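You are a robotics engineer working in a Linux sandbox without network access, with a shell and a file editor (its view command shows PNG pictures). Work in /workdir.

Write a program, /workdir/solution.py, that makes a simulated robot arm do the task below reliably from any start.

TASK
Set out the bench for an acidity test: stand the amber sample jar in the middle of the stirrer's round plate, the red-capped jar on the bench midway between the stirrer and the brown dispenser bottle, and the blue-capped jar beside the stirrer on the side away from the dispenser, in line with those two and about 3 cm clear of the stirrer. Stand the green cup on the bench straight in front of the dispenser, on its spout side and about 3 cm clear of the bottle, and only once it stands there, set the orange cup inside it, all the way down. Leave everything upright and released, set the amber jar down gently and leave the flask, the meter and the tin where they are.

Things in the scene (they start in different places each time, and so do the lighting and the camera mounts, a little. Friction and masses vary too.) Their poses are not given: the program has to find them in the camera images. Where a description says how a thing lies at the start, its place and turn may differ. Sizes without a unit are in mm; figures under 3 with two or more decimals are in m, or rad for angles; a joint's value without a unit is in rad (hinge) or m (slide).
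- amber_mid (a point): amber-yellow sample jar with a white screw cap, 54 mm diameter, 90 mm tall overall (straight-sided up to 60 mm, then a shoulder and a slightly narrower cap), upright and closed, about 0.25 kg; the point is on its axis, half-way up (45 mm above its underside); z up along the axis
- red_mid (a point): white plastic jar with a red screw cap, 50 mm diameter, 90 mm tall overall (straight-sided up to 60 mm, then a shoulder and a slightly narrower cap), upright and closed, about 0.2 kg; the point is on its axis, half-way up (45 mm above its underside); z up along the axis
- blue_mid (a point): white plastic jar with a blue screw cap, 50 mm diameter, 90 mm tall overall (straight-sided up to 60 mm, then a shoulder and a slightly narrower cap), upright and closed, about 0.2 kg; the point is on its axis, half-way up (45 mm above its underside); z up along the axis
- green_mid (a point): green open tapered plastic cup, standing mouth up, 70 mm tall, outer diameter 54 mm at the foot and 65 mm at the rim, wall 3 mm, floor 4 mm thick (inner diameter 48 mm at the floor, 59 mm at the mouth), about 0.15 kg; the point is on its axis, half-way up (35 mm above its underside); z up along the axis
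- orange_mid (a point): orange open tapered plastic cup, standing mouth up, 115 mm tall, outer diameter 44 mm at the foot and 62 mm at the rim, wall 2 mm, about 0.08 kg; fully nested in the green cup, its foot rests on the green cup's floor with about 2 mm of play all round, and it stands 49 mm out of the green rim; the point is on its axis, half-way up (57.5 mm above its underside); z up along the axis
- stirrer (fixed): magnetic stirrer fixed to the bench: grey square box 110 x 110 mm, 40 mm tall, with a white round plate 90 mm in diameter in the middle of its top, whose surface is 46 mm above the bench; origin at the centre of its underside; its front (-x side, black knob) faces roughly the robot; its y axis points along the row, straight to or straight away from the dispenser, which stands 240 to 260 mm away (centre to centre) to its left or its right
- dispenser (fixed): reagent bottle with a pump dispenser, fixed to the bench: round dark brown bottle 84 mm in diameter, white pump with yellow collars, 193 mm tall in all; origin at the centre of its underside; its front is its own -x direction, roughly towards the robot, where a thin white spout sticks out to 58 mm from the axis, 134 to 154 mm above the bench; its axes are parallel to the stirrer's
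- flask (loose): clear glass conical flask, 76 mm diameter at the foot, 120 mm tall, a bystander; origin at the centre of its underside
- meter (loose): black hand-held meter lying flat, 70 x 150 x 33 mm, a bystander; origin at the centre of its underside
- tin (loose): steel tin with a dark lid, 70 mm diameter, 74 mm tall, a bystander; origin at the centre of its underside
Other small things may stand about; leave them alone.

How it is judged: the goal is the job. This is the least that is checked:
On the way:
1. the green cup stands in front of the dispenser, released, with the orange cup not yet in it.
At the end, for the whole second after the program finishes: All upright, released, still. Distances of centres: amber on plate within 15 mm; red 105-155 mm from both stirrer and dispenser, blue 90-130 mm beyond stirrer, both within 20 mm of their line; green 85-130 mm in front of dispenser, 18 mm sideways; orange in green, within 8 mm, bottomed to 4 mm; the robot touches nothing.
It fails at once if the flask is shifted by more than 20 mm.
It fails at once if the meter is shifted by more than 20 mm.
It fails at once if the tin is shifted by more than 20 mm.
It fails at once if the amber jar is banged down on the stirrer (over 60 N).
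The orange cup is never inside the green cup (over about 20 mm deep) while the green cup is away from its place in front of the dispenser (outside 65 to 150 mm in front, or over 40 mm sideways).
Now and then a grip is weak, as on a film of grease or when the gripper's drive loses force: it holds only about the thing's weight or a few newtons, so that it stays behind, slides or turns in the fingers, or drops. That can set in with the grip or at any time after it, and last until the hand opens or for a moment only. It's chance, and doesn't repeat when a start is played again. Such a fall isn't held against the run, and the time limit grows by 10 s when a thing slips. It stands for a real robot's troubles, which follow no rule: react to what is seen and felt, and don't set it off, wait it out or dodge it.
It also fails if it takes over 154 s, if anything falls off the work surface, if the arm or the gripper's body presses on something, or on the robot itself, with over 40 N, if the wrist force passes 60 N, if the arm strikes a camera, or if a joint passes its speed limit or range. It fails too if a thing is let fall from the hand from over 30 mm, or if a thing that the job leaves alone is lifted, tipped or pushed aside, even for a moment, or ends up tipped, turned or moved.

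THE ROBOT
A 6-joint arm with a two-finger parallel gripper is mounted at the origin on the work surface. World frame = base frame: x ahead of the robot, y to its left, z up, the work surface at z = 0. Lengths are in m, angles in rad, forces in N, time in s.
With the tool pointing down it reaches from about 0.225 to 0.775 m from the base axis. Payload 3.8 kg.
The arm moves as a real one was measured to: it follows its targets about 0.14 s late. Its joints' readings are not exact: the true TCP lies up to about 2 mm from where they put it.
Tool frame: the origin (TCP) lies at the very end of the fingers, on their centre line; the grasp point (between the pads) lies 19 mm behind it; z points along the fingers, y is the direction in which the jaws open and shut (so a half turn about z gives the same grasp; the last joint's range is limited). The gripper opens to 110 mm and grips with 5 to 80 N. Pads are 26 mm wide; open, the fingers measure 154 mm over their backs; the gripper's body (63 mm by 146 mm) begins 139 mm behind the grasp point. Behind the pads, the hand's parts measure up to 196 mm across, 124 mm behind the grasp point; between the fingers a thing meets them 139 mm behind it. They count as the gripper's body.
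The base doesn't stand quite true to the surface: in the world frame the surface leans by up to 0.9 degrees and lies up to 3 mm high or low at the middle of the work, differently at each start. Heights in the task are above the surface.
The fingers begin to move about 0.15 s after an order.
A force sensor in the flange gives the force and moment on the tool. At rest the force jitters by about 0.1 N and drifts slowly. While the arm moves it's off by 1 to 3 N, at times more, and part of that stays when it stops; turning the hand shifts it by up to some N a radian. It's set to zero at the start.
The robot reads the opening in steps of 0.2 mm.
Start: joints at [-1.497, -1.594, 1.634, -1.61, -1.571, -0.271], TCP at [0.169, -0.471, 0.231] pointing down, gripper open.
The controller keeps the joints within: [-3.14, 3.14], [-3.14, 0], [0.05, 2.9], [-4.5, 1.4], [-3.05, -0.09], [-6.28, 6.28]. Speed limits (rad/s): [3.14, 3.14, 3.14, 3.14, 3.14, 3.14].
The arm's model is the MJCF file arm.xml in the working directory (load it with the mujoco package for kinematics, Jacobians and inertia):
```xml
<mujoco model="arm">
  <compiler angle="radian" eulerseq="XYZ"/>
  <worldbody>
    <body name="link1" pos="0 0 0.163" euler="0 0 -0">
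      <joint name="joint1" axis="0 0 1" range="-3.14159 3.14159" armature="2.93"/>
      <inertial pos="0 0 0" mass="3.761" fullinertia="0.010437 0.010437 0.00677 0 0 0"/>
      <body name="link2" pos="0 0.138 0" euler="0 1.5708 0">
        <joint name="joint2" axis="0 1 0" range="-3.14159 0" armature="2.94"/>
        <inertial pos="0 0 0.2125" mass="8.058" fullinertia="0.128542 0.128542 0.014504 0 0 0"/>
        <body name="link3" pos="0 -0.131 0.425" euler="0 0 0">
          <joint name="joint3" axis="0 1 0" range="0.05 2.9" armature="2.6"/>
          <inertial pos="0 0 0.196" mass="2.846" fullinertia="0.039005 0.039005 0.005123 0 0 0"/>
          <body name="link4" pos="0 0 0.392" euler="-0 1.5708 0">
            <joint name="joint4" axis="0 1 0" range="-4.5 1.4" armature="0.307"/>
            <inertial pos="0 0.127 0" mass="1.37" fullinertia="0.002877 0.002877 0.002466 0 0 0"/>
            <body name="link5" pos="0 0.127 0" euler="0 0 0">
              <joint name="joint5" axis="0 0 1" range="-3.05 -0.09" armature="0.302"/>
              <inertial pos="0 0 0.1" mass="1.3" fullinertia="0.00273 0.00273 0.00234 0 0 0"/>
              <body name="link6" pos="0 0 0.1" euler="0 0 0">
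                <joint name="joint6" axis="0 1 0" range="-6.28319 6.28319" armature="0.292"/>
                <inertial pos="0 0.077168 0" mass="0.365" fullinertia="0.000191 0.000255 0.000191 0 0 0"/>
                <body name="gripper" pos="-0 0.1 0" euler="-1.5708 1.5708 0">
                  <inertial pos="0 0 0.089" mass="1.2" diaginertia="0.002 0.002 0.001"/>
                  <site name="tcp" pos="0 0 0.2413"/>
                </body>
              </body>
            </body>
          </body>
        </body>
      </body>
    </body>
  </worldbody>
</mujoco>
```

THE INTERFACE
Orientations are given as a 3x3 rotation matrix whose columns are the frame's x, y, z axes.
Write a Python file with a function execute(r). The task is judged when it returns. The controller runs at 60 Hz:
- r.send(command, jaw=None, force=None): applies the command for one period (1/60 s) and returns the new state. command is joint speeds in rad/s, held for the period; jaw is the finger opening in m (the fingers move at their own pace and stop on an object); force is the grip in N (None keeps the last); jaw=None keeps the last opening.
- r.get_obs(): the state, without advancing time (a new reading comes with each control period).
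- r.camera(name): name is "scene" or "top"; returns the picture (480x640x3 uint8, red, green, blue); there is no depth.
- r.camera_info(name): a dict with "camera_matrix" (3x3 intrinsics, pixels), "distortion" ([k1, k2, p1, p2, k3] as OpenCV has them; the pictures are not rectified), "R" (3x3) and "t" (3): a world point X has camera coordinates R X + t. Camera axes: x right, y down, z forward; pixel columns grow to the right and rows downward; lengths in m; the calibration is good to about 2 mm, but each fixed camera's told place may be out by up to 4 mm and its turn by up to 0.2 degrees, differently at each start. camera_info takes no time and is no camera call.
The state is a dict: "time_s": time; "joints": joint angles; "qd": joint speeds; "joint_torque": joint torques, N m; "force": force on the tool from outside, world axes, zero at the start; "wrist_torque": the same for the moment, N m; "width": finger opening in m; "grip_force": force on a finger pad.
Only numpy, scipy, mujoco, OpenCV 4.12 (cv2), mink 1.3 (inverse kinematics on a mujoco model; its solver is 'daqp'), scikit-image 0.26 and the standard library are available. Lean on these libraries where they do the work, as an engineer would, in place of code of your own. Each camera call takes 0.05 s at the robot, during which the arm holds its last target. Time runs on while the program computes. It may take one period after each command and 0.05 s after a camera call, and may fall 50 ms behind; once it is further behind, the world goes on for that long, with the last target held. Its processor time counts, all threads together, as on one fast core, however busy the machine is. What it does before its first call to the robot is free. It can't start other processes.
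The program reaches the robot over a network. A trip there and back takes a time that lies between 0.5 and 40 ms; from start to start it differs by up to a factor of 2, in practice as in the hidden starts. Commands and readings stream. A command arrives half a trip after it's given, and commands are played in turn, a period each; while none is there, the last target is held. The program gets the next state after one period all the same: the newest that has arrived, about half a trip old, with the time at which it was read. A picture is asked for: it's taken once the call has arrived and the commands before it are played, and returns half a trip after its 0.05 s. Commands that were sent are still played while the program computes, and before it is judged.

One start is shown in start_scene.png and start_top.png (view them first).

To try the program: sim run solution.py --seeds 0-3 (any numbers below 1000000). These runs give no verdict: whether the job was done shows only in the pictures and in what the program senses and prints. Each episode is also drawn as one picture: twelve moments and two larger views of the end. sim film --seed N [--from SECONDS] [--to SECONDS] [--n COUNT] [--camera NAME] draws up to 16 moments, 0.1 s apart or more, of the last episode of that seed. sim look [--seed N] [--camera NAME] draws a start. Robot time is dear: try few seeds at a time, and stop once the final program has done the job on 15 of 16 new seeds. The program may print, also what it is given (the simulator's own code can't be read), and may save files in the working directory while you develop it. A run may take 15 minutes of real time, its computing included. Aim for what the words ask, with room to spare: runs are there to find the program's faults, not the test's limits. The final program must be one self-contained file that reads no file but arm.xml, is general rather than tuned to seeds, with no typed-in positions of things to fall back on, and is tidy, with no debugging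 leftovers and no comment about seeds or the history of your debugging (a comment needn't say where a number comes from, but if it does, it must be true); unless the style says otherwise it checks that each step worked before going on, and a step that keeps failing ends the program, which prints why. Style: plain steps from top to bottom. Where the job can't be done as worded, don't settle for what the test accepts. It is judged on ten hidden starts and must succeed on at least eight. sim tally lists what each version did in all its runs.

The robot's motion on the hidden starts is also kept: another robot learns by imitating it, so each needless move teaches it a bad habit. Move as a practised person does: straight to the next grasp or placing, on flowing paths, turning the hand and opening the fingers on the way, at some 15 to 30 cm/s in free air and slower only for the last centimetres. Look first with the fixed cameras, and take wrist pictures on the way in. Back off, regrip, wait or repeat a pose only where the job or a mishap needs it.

```bash
cd /workdir; ls -la; sim --help; cat arm.xml | head -5; nproc
```

View /workdir/start_scene.png

View /workdir/start_top.png

```text
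total 748
drwxr-xr-x  3 agent agent   4096 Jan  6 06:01 .
drwxr-xr-x 23 root  root    4096 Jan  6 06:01 ..
-rw-r--r--  1 agent agent   1907 Jan  1  1970 arm.xml
drwxr-xr-x  2 agent agent   4096 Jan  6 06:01 pics
-rw-r--r--  1 agent agent 399379 Jan  1  1970 start_scene.png
-rw-r--r--  1 agent agent 344366 Jan  1  1970 start_top.png
usage: sim [-h] {run,look,film,tally} ...

positional arguments:
  {run,look,film,tally}

options:
  -h, --help            show this help message and exit
<mujoco model="arm">
  <compiler angle="radian" eulerseq="XYZ"/>
  <worldbody>
    <body name="link1" pos="0 0 0.163" euler="0 0 -0">
      <joint name="joint1" axis="0 0 1" range="-3.14159 3.14159" armature="2.93"/>
4
```

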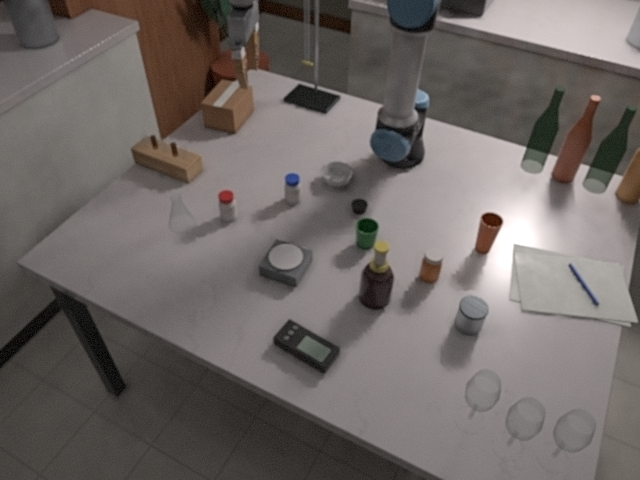

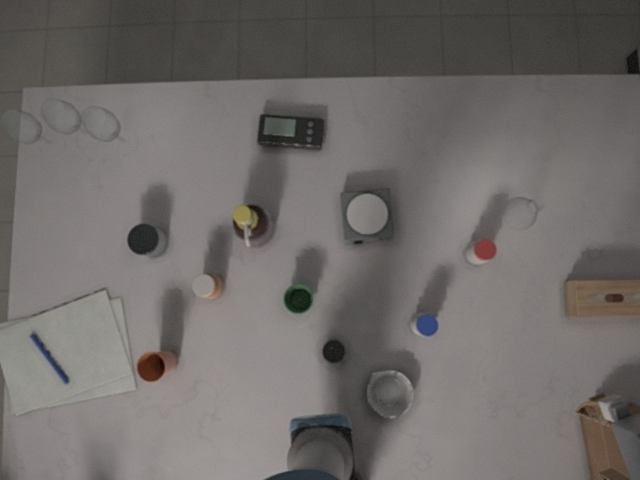

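```bash
cd /workdir; ls pics; for c in run look film tally; do sim $c --help; done; sim look --seed 1; sim look --seed 2 --camera top; ls pics; python -V
```

```text
usage: sim run [-h] [--seeds SEEDS] [--film] program

positional arguments:
  program

options:
  -h, --help     show this help message and exit
  --seeds SEEDS
  --film
usage: sim look [-h] [--seed SEED] [--camera CAMERA]

options:
  -h, --help       show this help message and exit
  --seed SEED
  --camera CAMERA
usage: sim film [-h] [--seed SEED] [--from START] [--to STOP] [--n N]
                [--camera CAMERA]

options:
  -h, --help       show this help message and exit
  --seed SEED
  --from START
  --to STOP
  --n N
  --camera CAMERA
usage: sim tally [-h] [program]

positional arguments:
  program

options:
  -h, --help  show this help message and exit
picture: /workdir/pics/look_1.png
picture: /workdir/pics/look_2.png
look_1.png
look_2.png
Python 3.13.15
```

```bash
cd /workdir; mkdir -p data; cat > grab.py <<'E'
import numpy as np, pickle, time, os
def execute(r):
    d={'obs':r.get_obs()}
    for c in ('top','scene'):
        d[c]=[r.camera(c) for _ in range(4)]
        d[c+'_info']=r.camera_info(c)
    n=len(os.listdir('data'))
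    pickle.dump(d,open('data/%03d.pkl'%n,'wb'))
    print(n,d['obs'],d['top_info'],d['scene_info'],r.get_obs()['time_s'])
E
time sim run grab.py --seeds 0-1; ls data pics
```

View /workdir/pics/look_1.png

```text
seed 0: ran (2.01 s)
  peaks (forces smoothed over 0.04 s; joint_speed as a share of its limit): {'wrist_N': 0.05, 'joint_speed': 0.0}
  printed:
    1 {'time_s': 0.0, 'joints': array([-1.4973  , -1.594296,  1.6338  , -1.610304, -1.5708  , -0.271308]), 'qd': array([ 0.00116341, -0.00119294, -0.00372152, -0.00134117, -0.00346828,
           -0.00020506]), 'joint_torque': array([-1.21452159e-01, -2.30315184e+01, -2.45949385e+01, -2.86346404e+00,
           -9.08569080e-03,  9.14370747e-03]), 'force': array([0., 0., 0.]), 'wrist_torque': array([-3.98621999e-05, -5.60873888e-04,  3.39278448e-04]), 'grip_force': 0.0, 'width': 0.110547} {'camera_matrix': array([[534.61042932,   0.        , 321.00767282],
           [  0.        , 534.61042932, 238.27130966],
           [  0.        ,   0.        ,   1.        ]]), 'distortion': array([-0.05927838,  0.        ,  0.        ,  0.        ,  0.        ]), 'R': array([[-0.00589134, -0.99996254, -0.00634166],
           [-0.98704442,  0.00683185, -0.16030173],
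           [ 0.16033905,  0.0053151 , -0.98704769]]), 't': array([-0.01500181,  0.58492122,  1.11401193])} {'camera_matrix': array([[546.69583645,   0.        , 315.95077061],
           [  0.        , 546.69583645, 241.58432331],
           [  0.        ,   0.        ,   1.        ]]), 'distortion': array([-0.03954242,  0.        ,  0.        ,  0.        ,  0.        ]), 'R': array([[-0.46449728,  0.88546838,  0.01371232],
           [ 0.65463183,  0.35375119, -0.6680698 ],
           [-0.59640544, -0.30134008, -0.74397225]]), 't': array([ 0.26434832, -0.33150062,  1.83774306])} 0.6917
seed 1: ran (1.96 s)
  peaks (forces smoothed over 0.04 s; joint_speed as a share of its limit): {'wrist_N': 0.03, 'joint_speed': 0.0}
  printed:
    0 {'time_s': 0.0, 'joints': array([-1.4973  , -1.594296,  1.6338  , -1.610304, -1.5708  , -0.271296]), 'qd': array([-0.00111426,  0.00048505, -0.00213188, -0.00065995,  0.00462439,
            0.00305627]), 'joint_torque': array([ 3.21650845e-01, -2.34145735e+01, -2.45540784e+01, -2.83845609e+00,
            4.93588130e-02,  2.12263926e-02]), 'force': array([0., 0., 0.]), 'wrist_torque': array([0.00650085, 0.00433365, 0.00244959]), 'grip_force': 0.0, 'width': 0.110547} {'camera_matrix': array([[534.61042932,   0.        , 321.00767282],
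           [  0.        , 534.61042932, 238.27130966],
           [  0.        ,   0.        ,   1.        ]]), 'distortion': array([-0.05927838,  0.        ,  0.        ,  0.        ,  0.        ]), 'R': array([[-0.02000544, -0.99979837, -0.00172977],
           [-0.98744265,  0.02002932, -0.15670305],
           [ 0.1567061 , -0.00142686, -0.98764425]]), 't': array([0.00593367, 0.58392794, 1.13799301])} {'camera_matrix': array([[546.69583645,   0.        , 315.95077061],
           [  0.        , 546.69583645, 241.58432331],
           [  0.        ,   0.        ,   1.        ]]), 'distortion': array([-0.03954242,  0.        ,  0.        ,  0.        ,  0.        ]), 'R': array([[-0.43884593,  0.89849778,  0.01076966],
           [ 0.65149395,  0.3264126 , -0.68484338],
           [-0.61884561, -0.29352436, -0.72861071]]), 't': array([ 0.24284229, -0.33895917,  1.81571358])} 0.6417
2 run
data:
000.pkl
001.pkl

pics:
look_1.png
look_2.png

real	0m9.008s
user	0m0.064s
sys	0m0.025s
```

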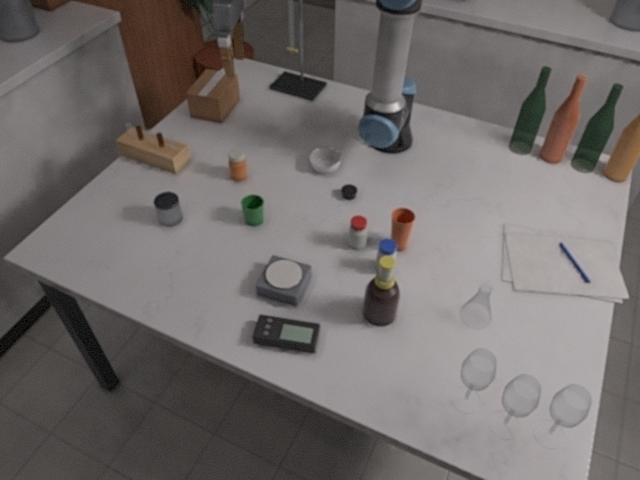

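```bash
cd /workdir; rm data/*; cat > grab.py <<'E'
import numpy as np, pickle
def execute(r):
    d={}
    for c in ('top','scene'):
        d[c]=[r.camera(c) for _ in range(3)]
        d[c+'_info']=r.camera_info(c)
    n='%08d'%(abs(d['top_info']['t'][1])*1e8)
    pickle.dump(d,open('data/t%s.pkl'%n,'wb'))
    print('ID',n)
E
sim run grab.py --seeds 0-39 > g.log; python - <<'E'
import re,os
t=open('g.log').read()
for s,n in re.findall(r'seed (\d+):.*?ID (\d+)',t,re.S): os.rename(f'data/t{n}.pkl',f'data/{int(s)}.pkl')
import pickle,cv2,numpy as np
for k in range(2):
  for c,(x0,x1,y0,y1) in (('top',(80,580,70,440)),('scene',(90,590,90,460))):
    ims=[pickle.load(open(f'data/{s}.pkl','rb'))[c][0][y0:y1,x0:x1,::-1] for s in range(12*k,12*k+12)]
    cv2.imwrite(f'pics/m_{c}{k}.png',np.vstack([np.hstack(ims[i:i+4]) for i in (0,4,8)]))
E
ls data | wc -l; tail -3 g.log
```

View /workdir/pics/m_top0.png

View /workdir/pics/m_scene0.png

View /workdir/pics/m_top1.png

```text
40
  printed:
    ID 57950173
40 run
```

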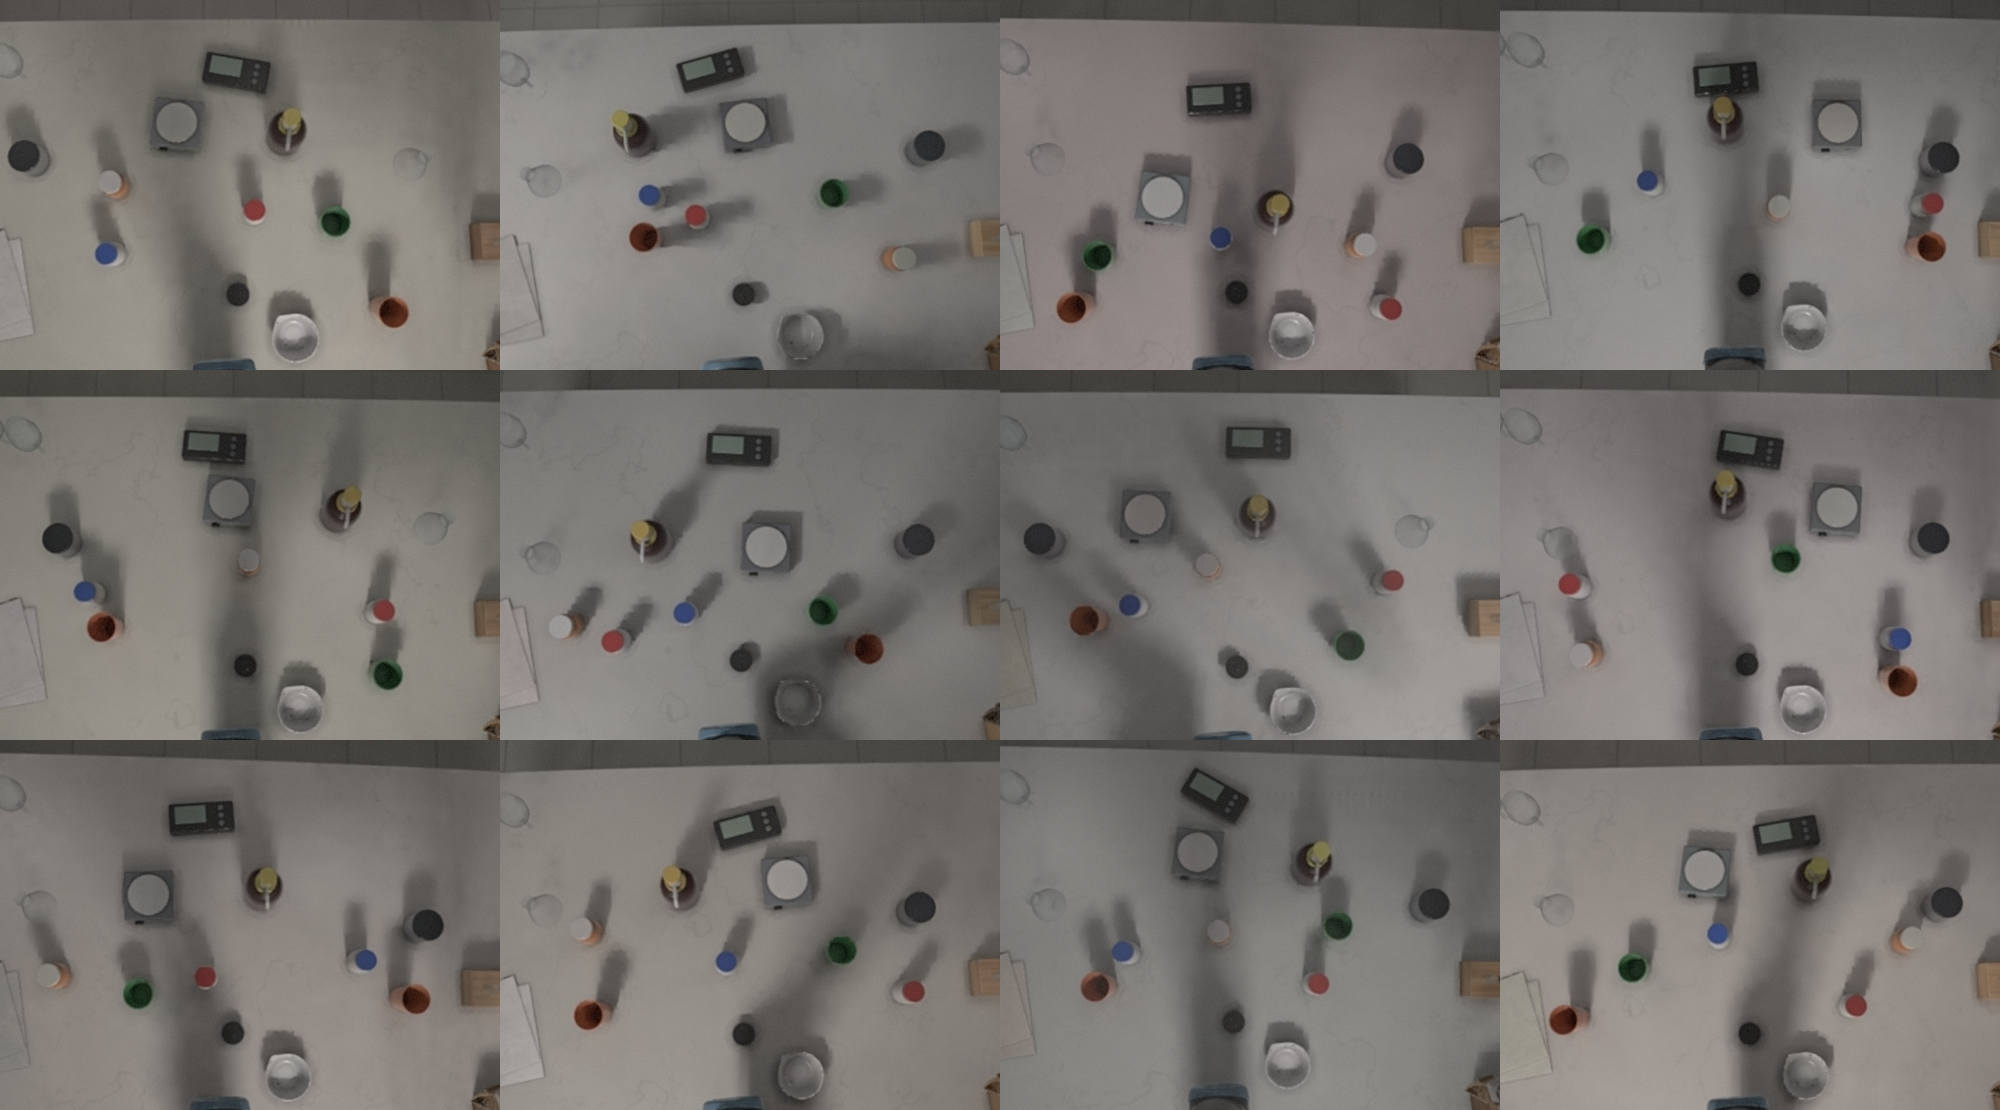

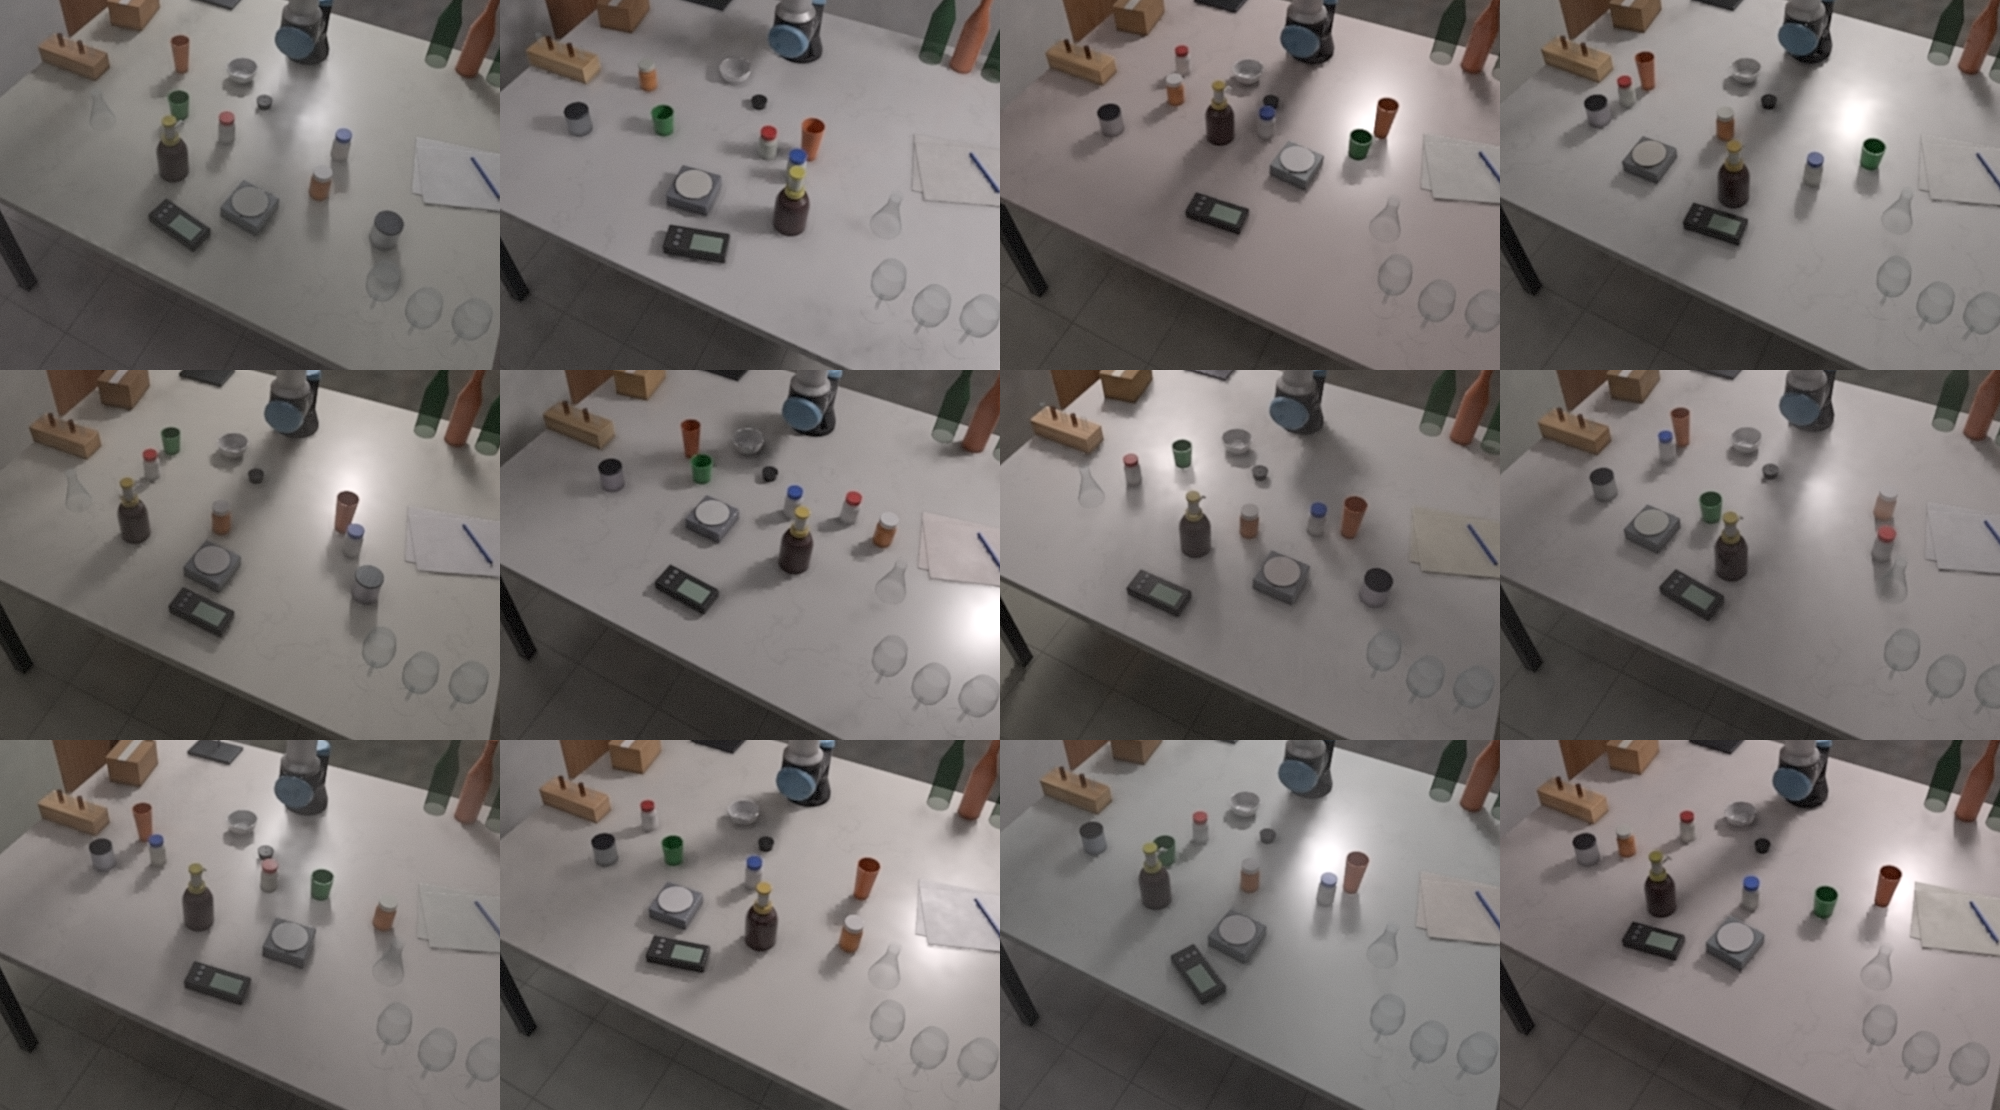

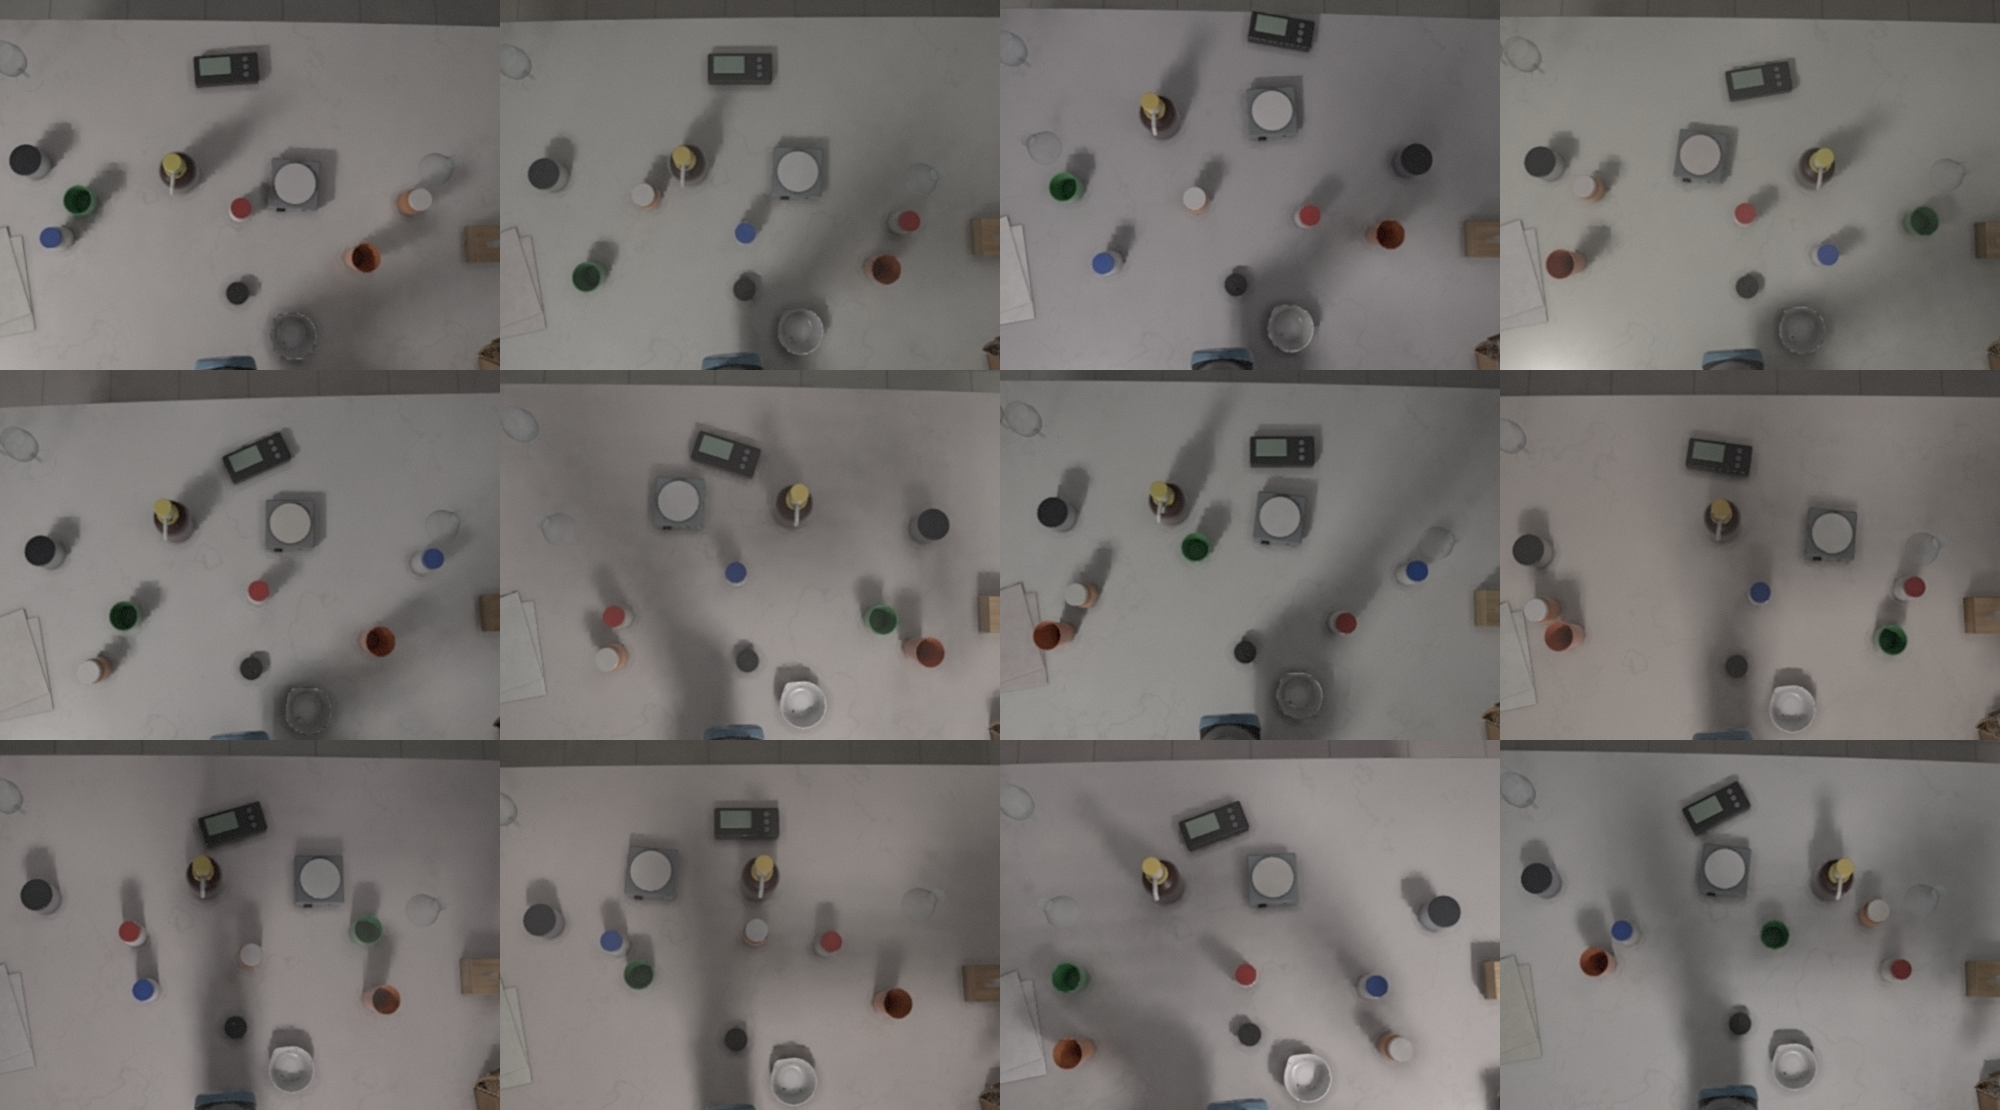

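```bash
cd /workdir; python - <<'E'
import pickle,cv2,numpy as np
d=pickle.load(open('data/1.pkl','rb'))
a=np.mean(d['top'],0); print(np.std(np.array(d['top'],float),0,ddof=1).mean())
b=np.mean(d['scene'],0)
f=lambda im:cv2.resize(np.clip(im*1.4,0,255).astype(np.uint8)[...,::-1],None,fx=4,fy=4,interpolation=cv2.INTER_CUBIC)
cv2.imwrite('pics/z.png',np.vstack([f(a[150:360,90:550]),f(b[130:340,130:590])]))
for c in ('top','scene'):
  i=d[c+'_info'];print(-i['R'].T@i['t'])
E
```

View /workdir/pics/z.png

```text
1.3436149673212407
[ 0.39838361 -0.00413944  1.2154458 ]
[1.45104657 0.42540345 1.08819909]
```

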